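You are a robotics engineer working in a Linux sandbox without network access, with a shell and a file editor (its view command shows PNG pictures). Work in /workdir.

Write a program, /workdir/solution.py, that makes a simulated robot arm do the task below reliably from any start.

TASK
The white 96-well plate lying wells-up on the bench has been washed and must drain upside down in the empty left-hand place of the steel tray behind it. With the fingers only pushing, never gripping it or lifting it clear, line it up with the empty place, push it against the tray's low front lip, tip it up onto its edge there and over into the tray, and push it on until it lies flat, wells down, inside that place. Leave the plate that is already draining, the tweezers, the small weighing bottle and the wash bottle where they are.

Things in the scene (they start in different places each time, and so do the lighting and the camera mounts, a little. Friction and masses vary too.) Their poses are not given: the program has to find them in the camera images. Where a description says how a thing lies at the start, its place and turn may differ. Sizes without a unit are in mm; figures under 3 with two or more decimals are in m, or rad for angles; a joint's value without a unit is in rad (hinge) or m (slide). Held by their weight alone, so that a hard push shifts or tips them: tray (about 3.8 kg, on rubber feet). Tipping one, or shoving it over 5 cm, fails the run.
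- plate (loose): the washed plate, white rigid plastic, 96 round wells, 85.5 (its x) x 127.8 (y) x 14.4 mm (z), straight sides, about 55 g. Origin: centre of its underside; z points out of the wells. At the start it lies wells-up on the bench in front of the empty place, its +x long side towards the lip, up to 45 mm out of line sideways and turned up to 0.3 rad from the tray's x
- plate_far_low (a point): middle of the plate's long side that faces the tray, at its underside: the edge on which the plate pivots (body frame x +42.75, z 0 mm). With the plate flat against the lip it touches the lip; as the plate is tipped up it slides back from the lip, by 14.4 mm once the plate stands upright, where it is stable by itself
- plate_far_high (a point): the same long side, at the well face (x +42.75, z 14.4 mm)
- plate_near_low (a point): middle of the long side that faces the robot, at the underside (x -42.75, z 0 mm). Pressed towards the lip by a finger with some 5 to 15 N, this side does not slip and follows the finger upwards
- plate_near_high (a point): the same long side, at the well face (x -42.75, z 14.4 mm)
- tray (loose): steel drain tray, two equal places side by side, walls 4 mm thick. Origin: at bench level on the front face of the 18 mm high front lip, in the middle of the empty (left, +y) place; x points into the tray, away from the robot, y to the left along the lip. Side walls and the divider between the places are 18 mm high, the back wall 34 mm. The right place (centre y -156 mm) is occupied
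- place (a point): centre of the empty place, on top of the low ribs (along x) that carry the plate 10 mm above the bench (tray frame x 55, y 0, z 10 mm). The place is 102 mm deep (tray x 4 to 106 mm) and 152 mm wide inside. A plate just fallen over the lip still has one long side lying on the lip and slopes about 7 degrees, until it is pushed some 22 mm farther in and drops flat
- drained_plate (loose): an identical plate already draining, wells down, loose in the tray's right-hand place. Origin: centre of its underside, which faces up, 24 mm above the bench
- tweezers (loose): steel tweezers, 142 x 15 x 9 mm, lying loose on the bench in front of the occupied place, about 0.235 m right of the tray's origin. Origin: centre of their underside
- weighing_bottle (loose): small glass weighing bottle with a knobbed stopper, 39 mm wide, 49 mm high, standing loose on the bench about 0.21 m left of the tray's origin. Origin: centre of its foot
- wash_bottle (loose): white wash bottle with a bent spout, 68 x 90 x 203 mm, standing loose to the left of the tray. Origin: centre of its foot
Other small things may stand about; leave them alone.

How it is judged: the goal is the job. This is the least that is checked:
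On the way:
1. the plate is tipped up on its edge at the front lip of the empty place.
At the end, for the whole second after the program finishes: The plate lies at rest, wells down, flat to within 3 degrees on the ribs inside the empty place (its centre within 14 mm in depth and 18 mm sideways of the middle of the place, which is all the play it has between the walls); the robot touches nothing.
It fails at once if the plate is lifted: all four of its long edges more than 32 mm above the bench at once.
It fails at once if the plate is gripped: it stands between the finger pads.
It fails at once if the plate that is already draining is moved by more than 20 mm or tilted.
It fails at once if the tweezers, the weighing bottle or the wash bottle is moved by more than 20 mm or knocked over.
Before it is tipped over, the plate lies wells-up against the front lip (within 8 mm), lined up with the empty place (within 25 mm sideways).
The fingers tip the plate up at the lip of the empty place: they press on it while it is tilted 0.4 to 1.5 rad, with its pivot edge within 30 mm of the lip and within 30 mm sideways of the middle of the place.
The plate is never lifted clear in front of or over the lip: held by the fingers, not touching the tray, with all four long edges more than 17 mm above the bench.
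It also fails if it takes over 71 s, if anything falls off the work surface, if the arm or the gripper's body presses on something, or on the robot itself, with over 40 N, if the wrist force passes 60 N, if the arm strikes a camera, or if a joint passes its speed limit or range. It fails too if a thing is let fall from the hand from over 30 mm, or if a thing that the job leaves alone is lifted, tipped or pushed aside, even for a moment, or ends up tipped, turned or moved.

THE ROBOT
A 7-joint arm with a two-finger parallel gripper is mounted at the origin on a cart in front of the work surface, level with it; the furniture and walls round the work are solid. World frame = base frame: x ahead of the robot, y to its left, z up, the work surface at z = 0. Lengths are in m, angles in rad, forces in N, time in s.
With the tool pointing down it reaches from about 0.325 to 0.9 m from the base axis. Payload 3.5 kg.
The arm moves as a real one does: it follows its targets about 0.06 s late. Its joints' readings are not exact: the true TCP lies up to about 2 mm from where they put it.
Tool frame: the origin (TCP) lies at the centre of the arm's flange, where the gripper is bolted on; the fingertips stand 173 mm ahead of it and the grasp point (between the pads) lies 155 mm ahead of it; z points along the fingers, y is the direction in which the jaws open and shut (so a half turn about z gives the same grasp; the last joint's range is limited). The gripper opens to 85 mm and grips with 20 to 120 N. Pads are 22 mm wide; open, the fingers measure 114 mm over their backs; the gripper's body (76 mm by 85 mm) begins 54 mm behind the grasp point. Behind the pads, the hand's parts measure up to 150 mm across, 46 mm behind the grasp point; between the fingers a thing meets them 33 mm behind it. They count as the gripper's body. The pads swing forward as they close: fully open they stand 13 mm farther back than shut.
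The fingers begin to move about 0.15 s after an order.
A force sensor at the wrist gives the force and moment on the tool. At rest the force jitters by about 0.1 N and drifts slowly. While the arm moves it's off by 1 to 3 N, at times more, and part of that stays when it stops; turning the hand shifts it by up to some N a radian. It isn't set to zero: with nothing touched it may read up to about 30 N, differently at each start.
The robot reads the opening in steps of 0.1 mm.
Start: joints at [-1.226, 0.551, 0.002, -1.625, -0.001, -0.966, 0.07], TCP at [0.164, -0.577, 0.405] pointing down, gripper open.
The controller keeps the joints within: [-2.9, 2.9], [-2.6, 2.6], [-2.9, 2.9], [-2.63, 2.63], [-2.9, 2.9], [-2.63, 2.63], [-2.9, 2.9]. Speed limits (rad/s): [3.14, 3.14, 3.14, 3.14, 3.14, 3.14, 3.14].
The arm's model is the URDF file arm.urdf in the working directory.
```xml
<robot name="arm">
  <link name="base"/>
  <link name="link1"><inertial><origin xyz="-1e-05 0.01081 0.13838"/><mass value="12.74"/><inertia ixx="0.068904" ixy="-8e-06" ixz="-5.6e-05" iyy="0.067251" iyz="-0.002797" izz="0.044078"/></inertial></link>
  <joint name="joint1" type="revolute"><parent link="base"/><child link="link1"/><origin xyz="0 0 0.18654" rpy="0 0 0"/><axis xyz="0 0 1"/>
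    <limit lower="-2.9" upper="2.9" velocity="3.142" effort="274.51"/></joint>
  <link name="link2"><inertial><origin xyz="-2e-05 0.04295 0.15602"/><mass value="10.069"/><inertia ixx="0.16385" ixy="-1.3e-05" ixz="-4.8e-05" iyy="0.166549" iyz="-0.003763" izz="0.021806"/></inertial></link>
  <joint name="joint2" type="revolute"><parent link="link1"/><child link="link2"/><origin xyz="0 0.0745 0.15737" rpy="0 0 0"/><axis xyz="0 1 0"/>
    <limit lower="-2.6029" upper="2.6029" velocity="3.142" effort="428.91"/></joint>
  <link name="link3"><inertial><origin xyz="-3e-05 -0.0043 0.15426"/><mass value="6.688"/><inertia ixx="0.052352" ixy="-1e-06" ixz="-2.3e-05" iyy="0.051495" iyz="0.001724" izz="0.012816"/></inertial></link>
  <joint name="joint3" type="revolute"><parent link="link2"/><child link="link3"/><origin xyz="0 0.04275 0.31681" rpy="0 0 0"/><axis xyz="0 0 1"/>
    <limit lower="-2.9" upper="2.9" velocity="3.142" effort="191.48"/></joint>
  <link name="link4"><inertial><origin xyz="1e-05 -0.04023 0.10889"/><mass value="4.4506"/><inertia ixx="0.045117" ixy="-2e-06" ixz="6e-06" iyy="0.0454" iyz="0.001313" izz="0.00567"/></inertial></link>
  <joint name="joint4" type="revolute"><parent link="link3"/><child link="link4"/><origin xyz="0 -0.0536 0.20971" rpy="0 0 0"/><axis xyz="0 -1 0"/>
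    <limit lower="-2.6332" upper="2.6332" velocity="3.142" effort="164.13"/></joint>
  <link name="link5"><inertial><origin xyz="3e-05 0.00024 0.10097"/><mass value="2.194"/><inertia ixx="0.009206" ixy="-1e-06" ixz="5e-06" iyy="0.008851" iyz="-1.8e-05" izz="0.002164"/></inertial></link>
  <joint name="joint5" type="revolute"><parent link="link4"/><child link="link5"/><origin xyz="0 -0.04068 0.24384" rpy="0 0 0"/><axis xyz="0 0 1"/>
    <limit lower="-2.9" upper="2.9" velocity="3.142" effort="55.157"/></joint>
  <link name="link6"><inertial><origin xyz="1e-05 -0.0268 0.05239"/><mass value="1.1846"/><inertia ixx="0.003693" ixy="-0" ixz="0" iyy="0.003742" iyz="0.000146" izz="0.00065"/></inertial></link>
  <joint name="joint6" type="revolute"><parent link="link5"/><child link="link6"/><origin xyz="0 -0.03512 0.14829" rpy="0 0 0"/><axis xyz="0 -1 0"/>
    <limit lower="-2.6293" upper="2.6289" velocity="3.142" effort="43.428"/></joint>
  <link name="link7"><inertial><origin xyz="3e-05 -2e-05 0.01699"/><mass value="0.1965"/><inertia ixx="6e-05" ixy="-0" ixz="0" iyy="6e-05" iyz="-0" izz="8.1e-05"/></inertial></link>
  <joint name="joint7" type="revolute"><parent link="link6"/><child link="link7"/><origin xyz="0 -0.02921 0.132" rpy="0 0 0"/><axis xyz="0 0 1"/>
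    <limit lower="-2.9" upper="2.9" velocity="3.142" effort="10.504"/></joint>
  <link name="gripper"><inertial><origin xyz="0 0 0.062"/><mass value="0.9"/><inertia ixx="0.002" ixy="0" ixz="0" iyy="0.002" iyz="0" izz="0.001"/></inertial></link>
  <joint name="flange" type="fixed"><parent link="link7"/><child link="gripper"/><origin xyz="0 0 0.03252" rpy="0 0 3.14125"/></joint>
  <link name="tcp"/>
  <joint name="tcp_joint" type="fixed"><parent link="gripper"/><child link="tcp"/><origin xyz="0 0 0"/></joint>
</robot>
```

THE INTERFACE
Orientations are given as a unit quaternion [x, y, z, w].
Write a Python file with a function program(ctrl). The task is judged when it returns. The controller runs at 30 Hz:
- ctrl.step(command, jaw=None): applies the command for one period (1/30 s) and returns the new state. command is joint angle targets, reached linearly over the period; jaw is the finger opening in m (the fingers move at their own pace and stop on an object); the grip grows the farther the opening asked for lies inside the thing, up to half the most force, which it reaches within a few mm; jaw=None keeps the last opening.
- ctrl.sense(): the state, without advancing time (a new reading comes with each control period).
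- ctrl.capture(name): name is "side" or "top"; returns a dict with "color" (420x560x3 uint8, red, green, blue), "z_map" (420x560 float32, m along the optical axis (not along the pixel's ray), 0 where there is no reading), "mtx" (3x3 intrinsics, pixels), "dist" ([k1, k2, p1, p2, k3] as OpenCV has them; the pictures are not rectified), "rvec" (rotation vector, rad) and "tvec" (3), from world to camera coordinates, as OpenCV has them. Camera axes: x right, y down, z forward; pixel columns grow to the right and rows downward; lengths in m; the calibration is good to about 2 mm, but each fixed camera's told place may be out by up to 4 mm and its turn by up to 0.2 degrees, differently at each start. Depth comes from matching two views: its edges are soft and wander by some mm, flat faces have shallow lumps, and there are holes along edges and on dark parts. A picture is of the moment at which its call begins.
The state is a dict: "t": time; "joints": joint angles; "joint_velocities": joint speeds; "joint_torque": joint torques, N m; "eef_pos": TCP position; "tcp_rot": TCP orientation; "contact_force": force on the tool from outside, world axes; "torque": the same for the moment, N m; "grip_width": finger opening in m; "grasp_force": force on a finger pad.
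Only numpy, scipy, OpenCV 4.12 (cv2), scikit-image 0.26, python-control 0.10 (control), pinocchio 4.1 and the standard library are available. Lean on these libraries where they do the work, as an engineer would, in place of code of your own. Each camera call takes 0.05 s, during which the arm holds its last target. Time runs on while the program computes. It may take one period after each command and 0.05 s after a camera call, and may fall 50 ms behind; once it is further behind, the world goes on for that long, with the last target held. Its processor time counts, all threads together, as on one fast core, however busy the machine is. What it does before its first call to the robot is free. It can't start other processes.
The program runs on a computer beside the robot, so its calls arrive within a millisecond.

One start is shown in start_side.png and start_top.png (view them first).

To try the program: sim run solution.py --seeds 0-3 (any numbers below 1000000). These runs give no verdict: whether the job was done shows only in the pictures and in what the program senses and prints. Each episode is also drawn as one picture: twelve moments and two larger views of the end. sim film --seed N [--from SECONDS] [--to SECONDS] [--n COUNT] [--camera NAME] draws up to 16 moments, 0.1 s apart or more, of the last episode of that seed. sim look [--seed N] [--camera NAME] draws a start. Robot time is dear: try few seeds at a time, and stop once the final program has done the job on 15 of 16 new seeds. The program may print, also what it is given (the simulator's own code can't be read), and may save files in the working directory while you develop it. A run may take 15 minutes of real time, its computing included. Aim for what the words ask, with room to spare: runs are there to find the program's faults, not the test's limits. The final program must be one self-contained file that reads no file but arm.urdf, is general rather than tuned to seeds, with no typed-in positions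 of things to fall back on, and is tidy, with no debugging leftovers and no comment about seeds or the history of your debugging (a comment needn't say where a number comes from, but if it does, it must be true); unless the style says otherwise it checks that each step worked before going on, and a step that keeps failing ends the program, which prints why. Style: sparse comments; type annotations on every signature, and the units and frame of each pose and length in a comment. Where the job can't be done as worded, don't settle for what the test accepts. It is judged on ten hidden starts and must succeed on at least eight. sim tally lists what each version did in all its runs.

View /workdir/start_side.png

View /workdir/start_top.png

```bash
cd /workdir; ls -la; sim --help; cat arm.urdf | head -80; nproc; which python python3; python3 -c "import matplotlib"
```

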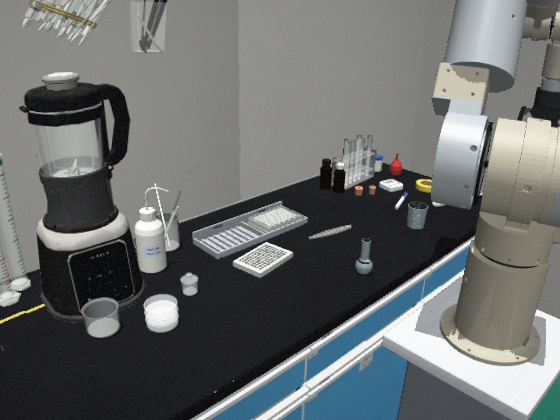

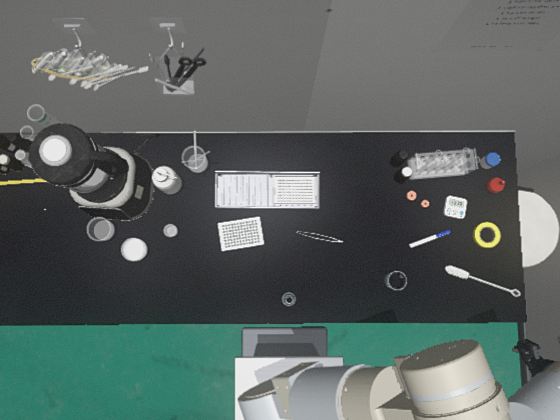

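```text
total 772
drwxr-xr-x  3 agent agent   4096 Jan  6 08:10 .
drwxr-xr-x 23 root  root    4096 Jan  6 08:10 ..
-rw-r--r--  1 agent agent   3485 Jan  1  1970 arm.urdf
drwxr-xr-x  2 agent agent   4096 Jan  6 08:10 pics
-rw-r--r--  1 agent agent 388970 Jan  1  1970 start_side.png
-rw-r--r--  1 agent agent 384285 Jan  1  1970 start_top.png
usage: sim [-h] {run,look,film,tally} ...

positional arguments:
  {run,look,film,tally}

options:
  -h, --help            show this help message and exit
<robot name="arm">
  <link name="base"/>
  <link name="link1"><inertial><origin xyz="-1e-05 0.01081 0.13838"/><mass value="12.74"/><inertia ixx="0.068904" ixy="-8e-06" ixz="-5.6e-05" iyy="0.067251" iyz="-0.002797" izz="0.044078"/></inertial></link>
  <joint name="joint1" type="revolute"><parent link="base"/><child link="link1"/><origin xyz="0 0 0.18654" rpy="0 0 0"/><axis xyz="0 0 1"/>
    <limit lower="-2.9" upper="2.9" velocity="3.142" effort="274.51"/></joint>
  <link name="link2"><inertial><origin xyz="-2e-05 0.04295 0.15602"/><mass value="10.069"/><inertia ixx="0.16385" ixy="-1.3e-05" ixz="-4.8e-05" iyy="0.166549" iyz="-0.003763" izz="0.021806"/></inertial></link>
  <joint name="joint2" type="revolute"><parent link="link1"/><child link="link2"/><origin xyz="0 0.0745 0.15737" rpy="0 0 0"/><axis xyz="0 1 0"/>
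    <limit lower="-2.6029" upper="2.6029" velocity="3.142" effort="428.91"/></joint>
  <link name="link3"><inertial><origin xyz="-3e-05 -0.0043 0.15426"/><mass value="6.688"/><inertia ixx="0.052352" ixy="-1e-06" ixz="-2.3e-05" iyy="0.051495" iyz="0.001724" izz="0.012816"/></inertial></link>
  <joint name="joint3" type="revolute"><parent link="link2"/><child link="link3"/><origin xyz="0 0.04275 0.31681" rpy="0 0 0"/><axis xyz="0 0 1"/>
    <limit lower="-2.9" upper="2.9" velocity="3.142" effort="191.48"/></joint>
  <link name="link4"><inertial><origin xyz="1e-05 -0.04023 0.10889"/><mass value="4.4506"/><inertia ixx="0.045117" ixy="-2e-06" ixz="6e-06" iyy="0.0454" iyz="0.001313" izz="0.00567"/></inertial></link>
  <joint name="joint4" type="revolute"><parent link="link3"/><child link="link4"/><origin xyz="0 -0.0536 0.20971" rpy="0 0 0"/><axis xyz="0 -1 0"/>
    <limit lower="-2.6332" upper="2.6332" velocity="3.142" effort="164.13"/></joint>
  <link name="link5"><inertial><origin xyz="3e-05 0.00024 0.10097"/><mass value="2.194"/><inertia ixx="0.009206" ixy="-1e-06" ixz="5e-06" iyy="0.008851" iyz="-1.8e-05" izz="0.002164"/></inertial></link>
  <joint name="joint5" type="revolute"><parent link="link4"/><child link="link5"/><origin xyz="0 -0.04068 0.24384" rpy="0 0 0"/><axis xyz="0 0 1"/>
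    <limit lower="-2.9" upper="2.9" velocity="3.142" effort="55.157"/></joint>
  <link name="link6"><inertial><origin xyz="1e-05 -0.0268 0.05239"/><mass value="1.1846"/><inertia ixx="0.003693" ixy="-0" ixz="0" iyy="0.003742" iyz="0.000146" izz="0.00065"/></inertial></link>
  <joint name="joint6" type="revolute"><parent link="link5"/><child link="link6"/><origin xyz="0 -0.03512 0.14829" rpy="0 0 0"/><axis xyz="0 -1 0"/>
    <limit lower="-2.6293" upper="2.6289" velocity="3.142" effort="43.428"/></joint>
  <link name="link7"><inertial><origin xyz="3e-05 -2e-05 0.01699"/><mass value="0.1965"/><inertia ixx="6e-05" ixy="-0" ixz="0" iyy="6e-05" iyz="-0" izz="8.1e-05"/></inertial></link>
  <joint name="joint7" type="revolute"><parent link="link6"/><child link="link7"/><origin xyz="0 -0.02921 0.132" rpy="0 0 0"/><axis xyz="0 0 1"/>
    <limit lower="-2.9" upper="2.9" velocity="3.142" effort="10.504"/></joint>
  <link name="gripper"><inertial><origin xyz="0 0 0.062"/><mass value="0.9"/><inertia ixx="0.002" ixy="0" ixz="0" iyy="0.002" iyz="0" izz="0.001"/></inertial></link>
  <joint name="flange" type="fixed"><parent link="link7"/><child link="gripper"/><origin xyz="0 0 0.03252" rpy="0 0 3.14125"/></joint>
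  <link name="tcp"/>
  <joint name="tcp_joint" type="fixed"><parent link="gripper"/><child link="tcp"/><origin xyz="0 0 0"/></joint>
</robot>4
/bin/python
/bin/python3
```

```bash
cd /workdir; sim run --help; sim look --help; sim film --help; sim tally; mkdir -p dev; cat > dev/grab.py <<'E'
import numpy as np, pickle, time, os
def program(ctrl):
    out={'state':ctrl.sense()}
    for n in ('top','side'):
        out[n]=[ctrl.capture(n) for _ in range(4)]
    i=0
    while os.path.exists(f'dev/cap{i}.pkl'): i+=1
    pickle.dump(out,open(f'dev/cap{i}.pkl','wb'))
    print(i,out['state'])
    for n in ('top','side'):
        print({k:v for k,v in out[n][0].items() if k not in('color','z_map')})
E
time sim run dev/grab.py --seeds 0; ls dev pics
```

```text
usage: sim run [-h] [--seeds SEEDS] [--film] program

positional arguments:
  program

options:
  -h, --help     show this help message and exit
  --seeds SEEDS
  --film
usage: sim look [-h] [--seed SEED] [--camera CAMERA]

options:
  -h, --help       show this help message and exit
  --seed SEED
  --camera CAMERA
usage: sim film [-h] [--seed SEED] [--from START] [--to STOP] [--n N]
                [--camera CAMERA]

options:
  -h, --help       show this help message and exit
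  --seed SEED
  --from START
  --to STOP
  --n N
  --camera CAMERA
no runs yet
seed 0: ran (1.7 s)
  peaks (forces smoothed over 0.04 s; joint_speed as a share of its limit): {'wrist_N': 0.3, 'joint_speed': 0.0}
  printed:
    0 {'t': 0.0, 'joints': array([-1.22621685e+00,  5.60191159e-01,  3.19453255e-03, -1.62997291e+00,
            3.08094810e-05, -9.65486993e-01,  7.03038573e-02]), 'joint_velocities': array([-0.00289423, -0.00271971, -0.00239862,  0.00117816, -0.0005198 ,
            0.00122098,  0.00053088]), 'joint_torque': array([-1.98019398e-02, -6.62724082e+01, -5.67385438e+00,  1.70026582e+01,
           -1.19887900e+00, -8.11177264e-02,  1.95053076e-02]), 'eef_pos': array([ 0.16423398, -0.5755209 ,  0.39754052]), 'tcp_rot': array([ 0.79803468, -0.60256993, -0.00542136, -0.0045545 ]), 'contact_force': array([  7.78734395,  15.08799125, -25.28008509]), 'torque': array([ 0.5028109 , -0.02482033,  0.1374891 ]), 'grasp_force': 0.0, 'grip_width': 0.085422}
    {'mtx': array([[515.88879934,   0.        , 276.01126194],
           [  0.        , 515.88879934, 207.49486657],
           [  0.        ,   0.        ,   1.        ]]), 'dist': array([0.02134209, 0.        , 0.        , 0.        , 0.        ]), 'rvec': array([ 2.16289405, -2.1538568 ,  0.13525189]), 'tvec': array([0.05066804, 0.59775249, 1.51483066])}
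    {'mtx': array([[497.33889205,   0.        , 272.78244346],
           [  0.        , 497.33889205, 211.78521257],
           [  0.        ,   0.        ,   1.        ]]), 'dist': array([-0.12957814,  0.        ,  0.        ,  0.        ,  0.        ]), 'rvec': array([ 0.90737943, -2.15516862,  1.35905005]), 'tvec': array([0.41704869, 0.20845522, 0.98869872])}
1 run
dev:
cap0.pkl
grab.py

pics:

real	0m9.969s
user	0m0.032s
sys	0m0.000s
```

```bash
cd /workdir; sim run dev/grab.py --seeds 1-7 | grep -E "seed|^    [0-9]" | cut -c1-60; cat > dev/view.py <<'E'
import numpy as np, pickle, cv2
def ortho(c,z,x0=.25,x1=.85,y0=-.4,y1=.45,res=.001):
    xs=np.arange(x1,x0,-res); ys=np.arange(y1,y0,-res)
    X,Y=np.meshgrid(xs,ys,indexing='ij')
    P=np.stack([X,Y,np.full_like(X,z)],-1).reshape(-1,3)
    uv=cv2.projectPoints(P,c['rvec'],c['tvec'],c['mtx'],c['dist'])[0].reshape(*X.shape,2).astype('f4')
    return cv2.remap(c['color'],uv[...,0],uv[...,1],cv2.INTER_CUBIC),uv
def cloud(c,zm=None):
    v,u=np.mgrid[:420,:560]
    n=cv2.undistortPoints(np.stack([u,v],-1).reshape(-1,1,2).astype('f4'),c['mtx'],c['dist']).reshape(420,560,2)
    z=c['z_map'] if zm is None else zm
    P=np.dstack([n*z[...,None],z]); R=cv2.Rodrigues(np.array(c['rvec']))[0]
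    W=(P-c['tvec'])@R; W[z==0]=np.nan
    return W
if __name__=='__main__':
    ims=[]
    for i in range(8):
        d=pickle.load(open(f'dev/cap{i}.pkl','rb'))
        ims.append(cv2.resize(ortho(d['top'][0],.014)[0],None,fx=.6,fy=.6))
        for n in ('top','side'):
            c=d[n][0];print(i,n,-cv2.Rodrigues(np.array(c['rvec']))[0].T@c['tvec'])
    cv2.imwrite('dev/a.png',np.vstack([np.hstack(ims[:3]),np.hstack(ims[3:6]),np.hstack(ims[6:]+ims[:1])])[...,::-1])
    d=pickle.load(open(f'dev/cap0.pkl','rb'));rows=[]
    for n in ('top','side'):
        c=d[n][0];im,uv=ortho(c,.014,.4,.8,-.3,.35,.0008)
        h=cv2.remap(cloud(c)[...,2].astype('f4'),uv[...,0],uv[...,1],cv2.INTER_NEAREST)
        hc=cv2.applyColorMap(np.clip(np.nan_to_num(h+.01)/.05*255,0,255).astype('u1'),cv2.COLORMAP_TURBO);hc[np.isnan(h)]=0
        rows.append(np.hstack([im[...,::-1],hc]))
    cv2.imwrite('dev/b.png',np.vstack(rows))
E
python dev/view.py; ls pics
```

View /workdir/dev/a.png

View /workdir/dev/b.png

```text
seed 1: ran (1.7 s)
    2 {'t': 0.0, 'joints': array([-1.22621474e+00,  5.601930
seed 2: ran (1.7 s)
    3 {'t': 0.0, 'joints': array([-1.22621191e+00,  5.601931
seed 3: ran (1.7 s)
    1 {'t': 0.0, 'joints': array([-1.22621395e+00,  5.601927
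seed 4: ran (1.7 s)
    4 {'t': 0.0, 'joints': array([-1.22621424e+00,  5.601931
seed 5: ran (1.7 s)
    6 {'t': 0.0, 'joints': array([-1.22621379e+00,  5.601909
seed 6: ran (1.7 s)
    5 {'t': 0.0, 'joints': array([-1.22621704e+00,  5.601905
seed 7: ran (1.7 s)
    7 {'t': 0.0, 'joints': array([-1.22621626e+00,  5.601932
0 top [0.40630266 0.0552782  1.57684802]
0 side [-0.30079331  0.8519676   0.61529094]
1 top [0.40855411 0.03671391 1.59592555]
1 side [-0.30113466  0.84753258  0.62933371]
2 top [0.40855244 0.04383264 1.57395226]
2 side [-0.2832668   0.8571671   0.63825316]
3 top [0.39307108 0.03726454 1.60058673]
3 side [-0.27874103  0.85088235  0.63298649]
4 top [0.41033237 0.04232974 1.57142413]
4 side [-0.29415726  0.8591261   0.63875943]
5 top [0.3927876  0.02365373 1.60031221]
5 side [-0.29712474  0.84503018  0.63793529]
6 top [0.38412317 0.04287664 1.6008447 ]
6 side [-0.27121065  0.84716916  0.62302362]
7 top [0.41037523 0.05381525 1.5701556 ]
7 side [-0.29850405  0.83183772  0.608328  ]
```

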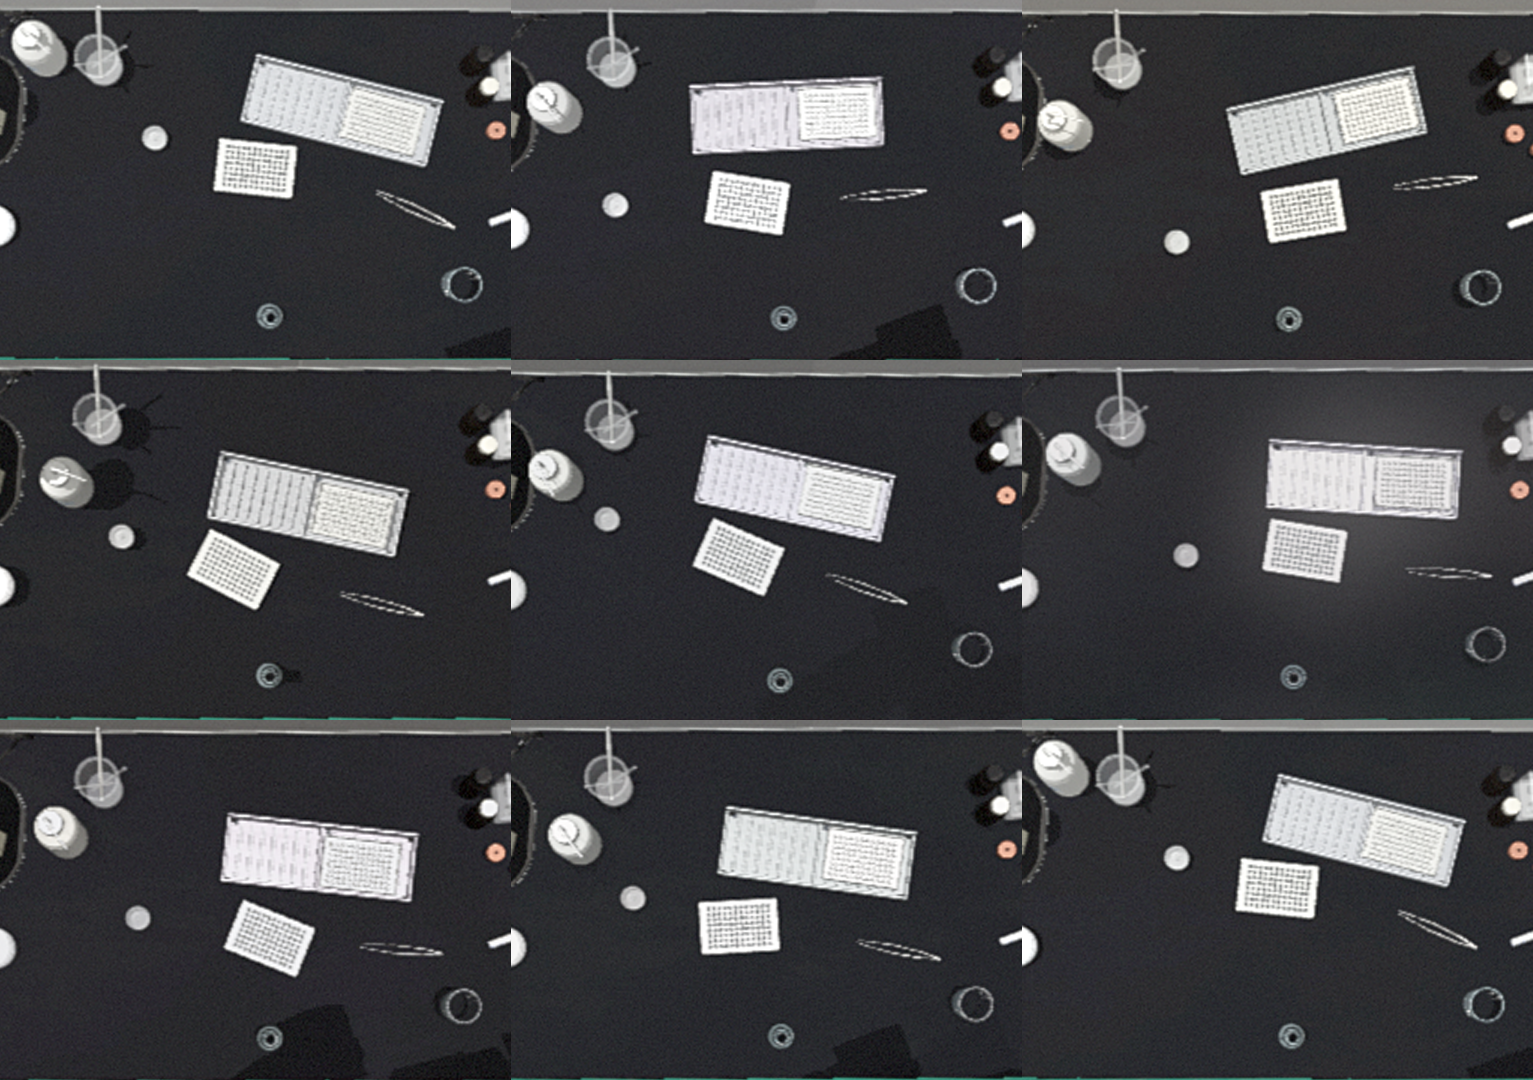

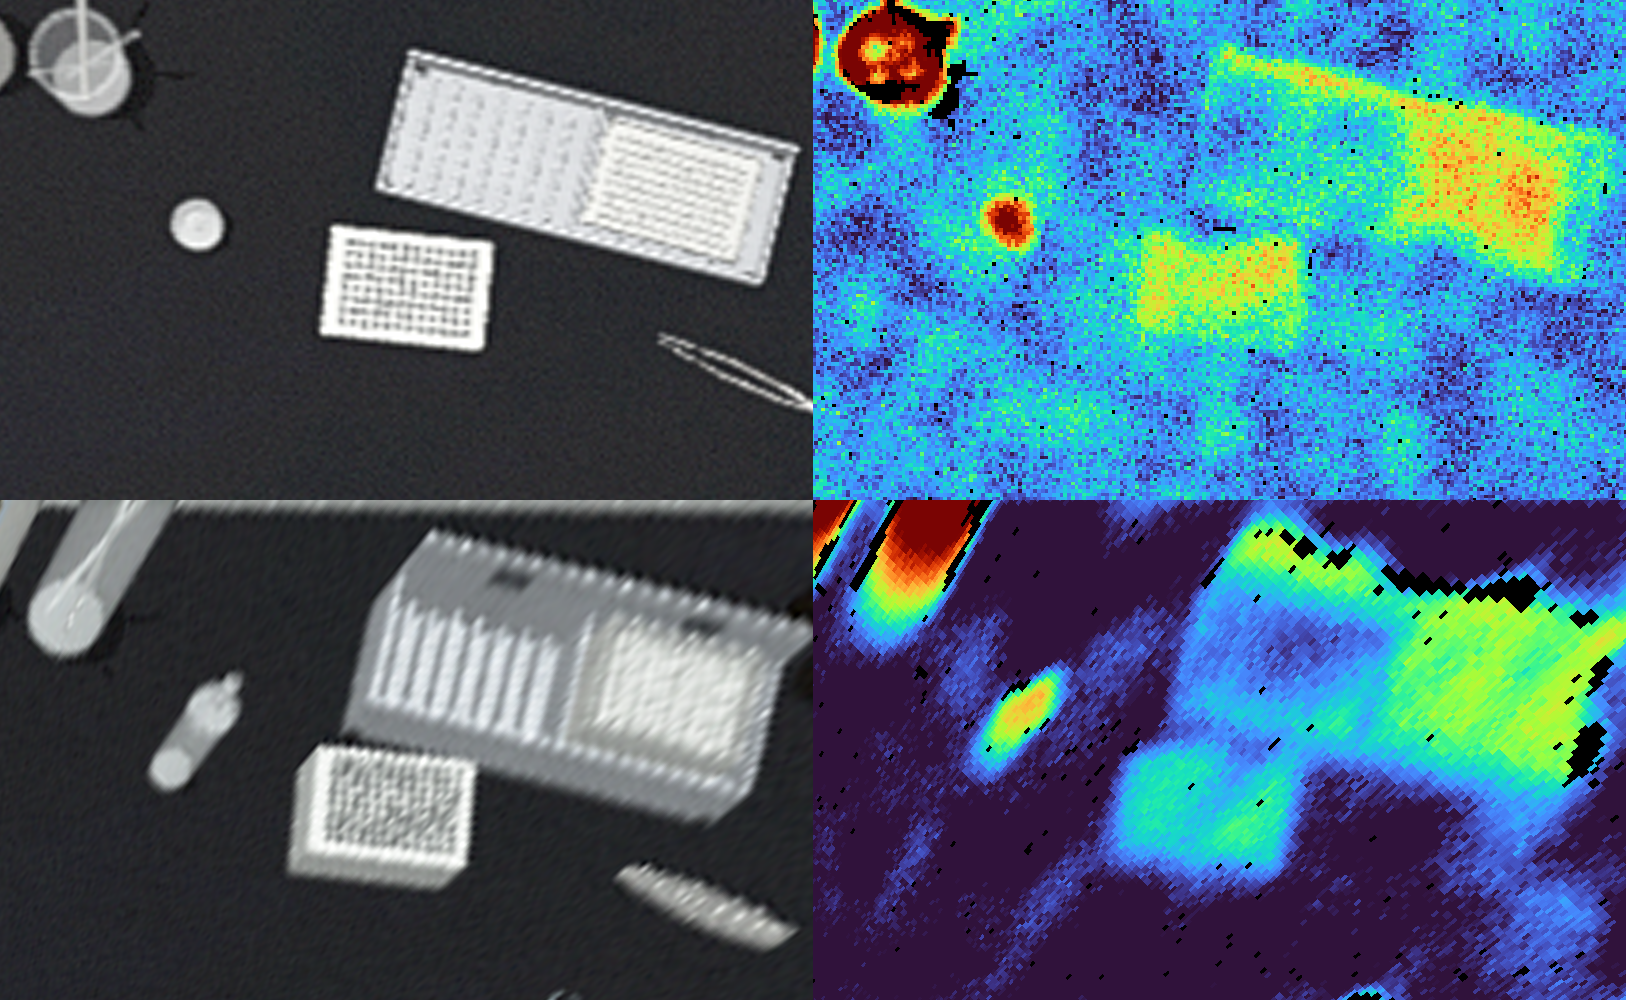

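```bash
cd /workdir; cat > dev/vis.py <<'E'
import numpy as np, cv2
from scipy.ndimage import map_coordinates
from scipy.optimize import least_squares
from dataclasses import dataclass

def rot2(a): return np.array([[np.cos(a),-np.sin(a)],[np.sin(a),np.cos(a)]])
@dataclass(frozen=True)
class Box:
    lo: tuple; hi: tuple; tops: tuple
PLATE=Box((-.04275,-.0639),(.04275,.0639),(.0144,)*4)
TRAY=Box((0,-.236),(.110,.080),(.018,.034,.018,.018))
class View:
    def __init__(s,shot):
        s.shot=shot; s.grey=cv2.cvtColor(shot['color'],cv2.COLOR_RGB2GRAY).astype('f4')
        s.R=cv2.Rodrigues(np.asarray(shot['rvec'],float))[0]; s.eye=-s.R.T@shot['tvec']
    def project(s,P):
        c=P@s.R.T+s.shot['tvec']; n=c[...,:2]/c[...,2:]
        r2=(n**2).sum(-1,keepdims=True);k=s.shot['dist'];K=s.shot['mtx']
        return n*(1+k[0]*r2)*np.diag(K)[:2]+K[:2,2]
    def sample(s,P):
        uv=s.project(P); return map_coordinates(s.grey,[uv[...,1],uv[...,0]],order=1,mode='nearest')
CELL=.003; X0,X1,Y0,Y1=.33,.83,-.45,.45
def plan(view):
    X,Y=np.meshgrid(np.arange(X0,X1,CELL),np.arange(Y0,Y1,CELL),indexing='ij')
    g=view.sample(np.dstack([X,Y,np.full_like(X,.014)]))
    t,_=cv2.threshold(g.astype('u1'),0,1,cv2.THRESH_OTSU)
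    return np.dstack([X,Y]),g>t
def inside(xy,box,pose,m):
    p=(xy-pose[:2])@rot2(pose[2]); return np.all((p>np.array(box.lo)-m)&(p<np.array(box.hi)+m),-1)
def search(xy,mask,box,yaws):
    best=(-9,None); mid=(np.array(box.lo)+box.hi)/2
    n=int((np.hypot(*(np.array(box.hi)-mid))+.012)/CELL)
    g=np.stack(np.mgrid[-n:n+1,-n:n+1],-1)*CELL
    for a in yaws:
        pose=np.r_[-rot2(a)@mid,a]
        core=inside(g,box,pose,0); ring=inside(g,box,pose,.012)&~core
        k=(core/core.sum()-ring/ring.sum()).astype('f4')
        sc=cv2.filter2D(mask.astype('f4'),-1,k,borderType=cv2.BORDER_CONSTANT)
        i=np.unravel_index(sc.argmax(),sc.shape)
        if sc[i]>best[0]: best=(sc[i],pose+np.r_[xy[i],0])
    return best
def fit(view,box,pose,reaches=(.012,.006,.005),skip=None,dbg=None):
    pose=pose.copy()
    for reach in reaches:
        R=rot2(pose[2]); steps=np.arange(-reach-.003,reach+.003,.0005); pts=[];nrm=[];lim=[];sid=[]
        for side,top in enumerate(box.tops):
            ax,up=divmod(side,2); n=np.eye(2)[ax]*(2*up-1); 
            along=np.arange(box.lo[1-ax]+.006,box.hi[1-ax]-.005,.003)
            b=np.zeros((len(along),2)); b[:,1-ax]=along; b[:,ax]=(box.hi if up else box.lo)[ax]
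            w=b@R.T+pose[:2]; nw=R@n
            z=0. if nw@(view.eye[:2]-w.mean(0))>0 else top
            xy=w[:,None]+steps[:,None]*nw
            P=np.dstack([xy,np.full(xy.shape[:2],z)])
            g=view.sample(P)
            dark=np.median(g[:,-4:],1,keepdims=True)
            lev=dark+35
            br=g>lev
            ok=br.any(1)&(dark[:,0]<view.bench+30)
            i=np.minimum(len(steps)-1-br[:,::-1].argmax(1),len(steps)-2)
            r=np.arange(len(i)); f=np.clip((g[r,i]-lev[:,0])/np.maximum(g[r,i]-g[r,i+1],1e-3),0,1)
            e=w+(steps[i]+f*.0005)[:,None]*nw
            if skip is not None: ok&=~skip(P).any(1)
            pts.append(e[ok]);nrm.append(np.tile(n,(ok.sum(),1)));lim.append((b@n)[ok]);sid.append(np.full(ok.sum(),side))
            if dbg is not None: dbg[side]=np.c_[e[ok],np.full(ok.sum(),z)]
        pts,nrm,lim,sid=map(np.concatenate,(pts,nrm,lim,sid))
        res=lambda p:(((pts-p[:2])@rot2(p[2]))*nrm).sum(1)-lim-p[3]
        s=least_squares(res,np.r_[pose,.001],loss='cauchy',f_scale=.001,x_scale=[1,1,10,1])
        pose=s.x[:3]
    good=np.abs(s.fun)<.002
    return pose,s.x[3],np.bincount(sid[good],minlength=4),[round(np.median(s.fun[sid==k])*1e3,1) if (sid==k).any() else None for k in range(4)]
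if __name__=='__main__':
    import pickle,time
    np.set_printoptions(precision=1,suppress=True,linewidth=160)
    ims=[]
    for i in range(8):
        d=pickle.load(open(f'dev/cap{i}.pkl','rb'));t=time.process_time()
        v=View(d['top'][0]); xy,m=plan(v); v.bench=np.median(v.sample(np.dstack([xy,0*xy[...,0]])))
        s,tr=search(xy,m,TRAY,np.arange(-.6,.61,.04))
        s2,pl=search(xy,m&~inside(xy,TRAY,tr,.004),PLATE,tr[2]+np.arange(-.48,.49,.06))
        a=fit(v,TRAY,tr);b=fit(v,PLATE,pl);tr=a[0]
        print(i,'%.2f %.2f t%.2f'%(s,s2,time.process_time()-t),v.bench)
        print('  tray',a[0]*1e3,round(a[1]*1e3,1),a[2:]);print('  plate',b[0]*1e3,round(b[1]*1e3,1),b[2:],'rel',np.r_[(b[0]-tr)[:2]@rot2(tr[2]),b[0][2]-tr[2]]*1e3)
        w=View(d['side'][0]);w.bench=np.median(w.sample(np.dstack([xy,0*xy[...,0]])));dbg={}
        c=fit(w,PLATE,b[0],(.02,.01,.006),dbg=dbg); print('  side',(c[0]-b[0])*1e3,round(c[1]*1e3,1),c[2:],w.bench)
        c=fit(w,TRAY,tr,(.02,.01,.006)); print('  side tray',(c[0]-tr)*1e3,round(c[1]*1e3,1),c[2:])
        X,Y=np.meshgrid(np.arange(.13,-.2,-.001),np.arange(.35,-.33,-.001),indexing='ij')
        P=np.dstack([X,Y])@rot2(tr[2]).T+tr[:2]; ims.append(v.sample(np.dstack([P,0*X+.01])))
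    cv2.imwrite('dev/a.png',cv2.resize(np.max(ims,0),None,fx=2,fy=2))
E
python dev/vis.py
```

View /workdir/dev/a.png

```text
0 0.76 0.89 t0.18 44.554817
  tray [ 630.8  -28.1 -243.9] 1.8 (array([102, 102,   8,  33]), [np.float64(-0.1), np.float64(-0.1), np.float64(2.2), np.float64(0.6)])
  plate [ 570.3   24.5 -106. ] 2.9 (array([39, 39, 25, 25]), [np.float64(-0.4), np.float64(-0.4), np.float64(0.9), np.float64(0.7)]) rel [-71.4  36.4 137.8]
  side [-14.3  11.6   2.6] 1.1 (array([39,  8, 24, 25]), [np.float64(0.1), np.float64(0.0), np.float64(-0.1), np.float64(-0.1)]) 37.447643
  side tray [-14.9  11.8  -0.9] 0.3 (array([61, 98, 33, 33]), [np.float64(0.3), np.float64(0.3), np.float64(-0.7), np.float64(-0.6)])
1 0.79 0.85 t0.18 43.963223
  tray [598.6  66.7  42.9] 1.8 (array([102, 102,  10,  33]), [np.float64(-0.3), np.float64(-0.2), np.float64(2.1), np.float64(0.6)])
  plate [ 512.4   56.4 -162.4] 3.2 (array([39, 39, 25, 25]), [np.float64(-0.4), np.float64(-0.3), np.float64(0.5), np.float64(0.5)]) rel [ -86.6   -6.7 -205.3]
  side [ 4.3 -1.2  1.2] 2.0 (array([39, 39, 25, 25]), [np.float64(0.1), np.float64(0.1), np.float64(-0.1), np.float64(-0.1)]) 38.39009
  side tray [ 6.8 -4.4  4.1] 1.6 (array([ 96, 102,   8,  33]), [np.float64(-0.3), np.float64(-0.1), np.float64(2.5), np.float64(0.5)])
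2 0.80 0.89 t0.18 45.072006
  tray [577.3   6.4 223.8] 1.7 (array([102, 102,  33,  33]), [np.float64(-0.2), np.float64(-0.2), np.float64(0.9), np.float64(0.9)])
  plate [499.  -18.7 168.9] 3.0 (array([39, 39, 25, 25]), [np.float64(-0.5), np.float64(-0.4), np.float64(0.4), np.float64(0.5)]) rel [-81.9  -7.1 -54.9]
  side [ 2.3 -7.5 -2. ] 1.9 (array([39, 39, 24, 25]), [np.float64(-0.2), np.float64(-0.3), np.float64(1.0), np.float64(0.4)]) 43.3825
  side tray [  5.1 -16.6   0.7] 1.2 (array([101, 101,  28,   0]), [np.float64(-0.0), np.float64(0.0), np.float64(-0.1), None])
3 0.78 0.86 t0.18 41.330517
  tray [ 571.4   24.7 -204.5] 1.8 (array([102, 102,  33,   4]), [np.float64(-0.2), np.float64(-0.2), np.float64(0.5), np.float64(2.4)])
  plate [ 501.3   61.2 -472.8] 3.1 (array([39, 39, 25, 25]), [np.float64(-0.2), np.float64(-0.3), np.float64(0.4), np.float64(0.4)]) rel [ -76.1   21.5 -268.3]
  side [-3.5  7.3  2.9] 1.5 (array([39, 25, 25, 25]), [np.float64(0.2), np.float64(0.7), np.float64(-0.3), np.float64(-0.4)]) 33.762733
  side tray [-1.9  8.2 -4.3] 1.2 (array([ 78, 102,  33,  33]), [np.float64(0.3), np.float64(0.4), np.float64(-0.8), np.float64(-0.8)])
4 0.80 0.89 t0.18 41.712494
  tray [ 598.2   66.3 -213.3] 1.5 (array([102, 102,  33,  33]), [np.float64(-0.3), np.float64(-0.2), np.float64(1.0), np.float64(1.0)])
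  plate [ 522.    71.3 -408.7] 2.7 (array([39, 39, 25, 25]), [np.float64(-0.2), np.float64(-0.2), np.float64(0.6), np.float64(0.5)]) rel [ -75.5  -11.3 -195.4]
  side [-0.6  3.4  7.9] 0.6 (array([39, 24, 25, 25]), [np.float64(0.1), np.float64(0.4), np.float64(-0.2), np.float64(-0.2)]) 45.581467
  side tray [0.6 2.9 2.2] -0.5 (array([ 76, 101,  33,  33]), [np.float64(0.2), np.float64(0.4), np.float64(-0.5), np.float64(-0.5)])
5 0.75 0.90 t0.18 51.19187
  tray [600.4 -38.5 -60.3] 0.9 (array([102, 102,  33,   1]), [np.float64(-0.1), np.float64(-0.1), np.float64(0.5), np.float64(3.0)])
  plate [ 533.1  -21.1 -162.5] 2.0 (array([39, 39, 25, 25]), [np.float64(-0.3), np.float64(-0.4), np.float64(0.8), np.float64(0.9)]) rel [ -68.3   13.3 -102.1]
  side [ 0.4  0.1 -6.2] 2.0 (array([39,  7, 25, 25]), [np.float64(-0.0), np.float64(0.5), np.float64(-0.1), np.float64(-0.1)]) 34.853638
  side tray [ 2.5 -1.9 -2.1] 2.8 (array([ 55, 100,  33,  33]), [np.float64(-0.3), np.float64(-0.1), np.float64(0.3), np.float64(0.3)])
6 0.80 0.89 t0.18 41.77198
  tray [ 574.5    1.9 -108.9] 1.6 (array([102, 102,  33,  30]), [np.float64(-0.3), np.float64(-0.2), np.float64(1.0), np.float64(1.4)])
  plate [ 486.6    0.9 -381.4] 2.8 (array([39, 39, 25, 25]), [np.float64(-0.2), np.float64(-0.3), np.float64(0.5), np.float64(0.5)]) rel [ -87.3  -10.5 -272.5]
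  side [ 1.5 -2.2  0.4] 1.0 (array([39, 38, 25, 25]), [np.float64(0.2), np.float64(0.6), np.float64(-0.4), np.float64(-0.3)]) 36.559296
  side tray [ 4.4 -3.9  1.6] 0.6 (array([ 97, 102,  33,  33]), [np.float64(0.0), np.float64(-0.0), np.float64(-0.1), np.float64(-0.1)])
7 0.78 0.89 t0.18 42.15482
  tray [ 583.8   25.  -135.5] 1.6 (array([102, 102,  33,  11]), [np.float64(-0.2), np.float64(-0.2), np.float64(0.6), np.float64(2.2)])
  plate [506.8  70.2  56.2] 2.9 (array([39, 39, 25, 25]), [np.float64(-0.4), np.float64(-0.5), np.float64(0.6), np.float64(0.6)]) rel [-82.4  34.4 191.7]
  side [-0.8  0.6 -8.5] 1.2 (array([39, 39, 25, 25]), [np.float64(0.1), np.float64(0.0), np.float64(0.0), np.float64(-0.1)]) 44.76
  side tray [ 1.4 -1.5  5.8] 0.1 (array([88, 96, 33, 33]), [np.float64(-0.4), np.float64(-0.3), np.float64(0.6), np.float64(0.4)])
[ WARN:0@2.139] global loadsave.cpp:1063 imwrite_ Unsupported depth image for selected encoder is fallbacked to CV_8U.
```

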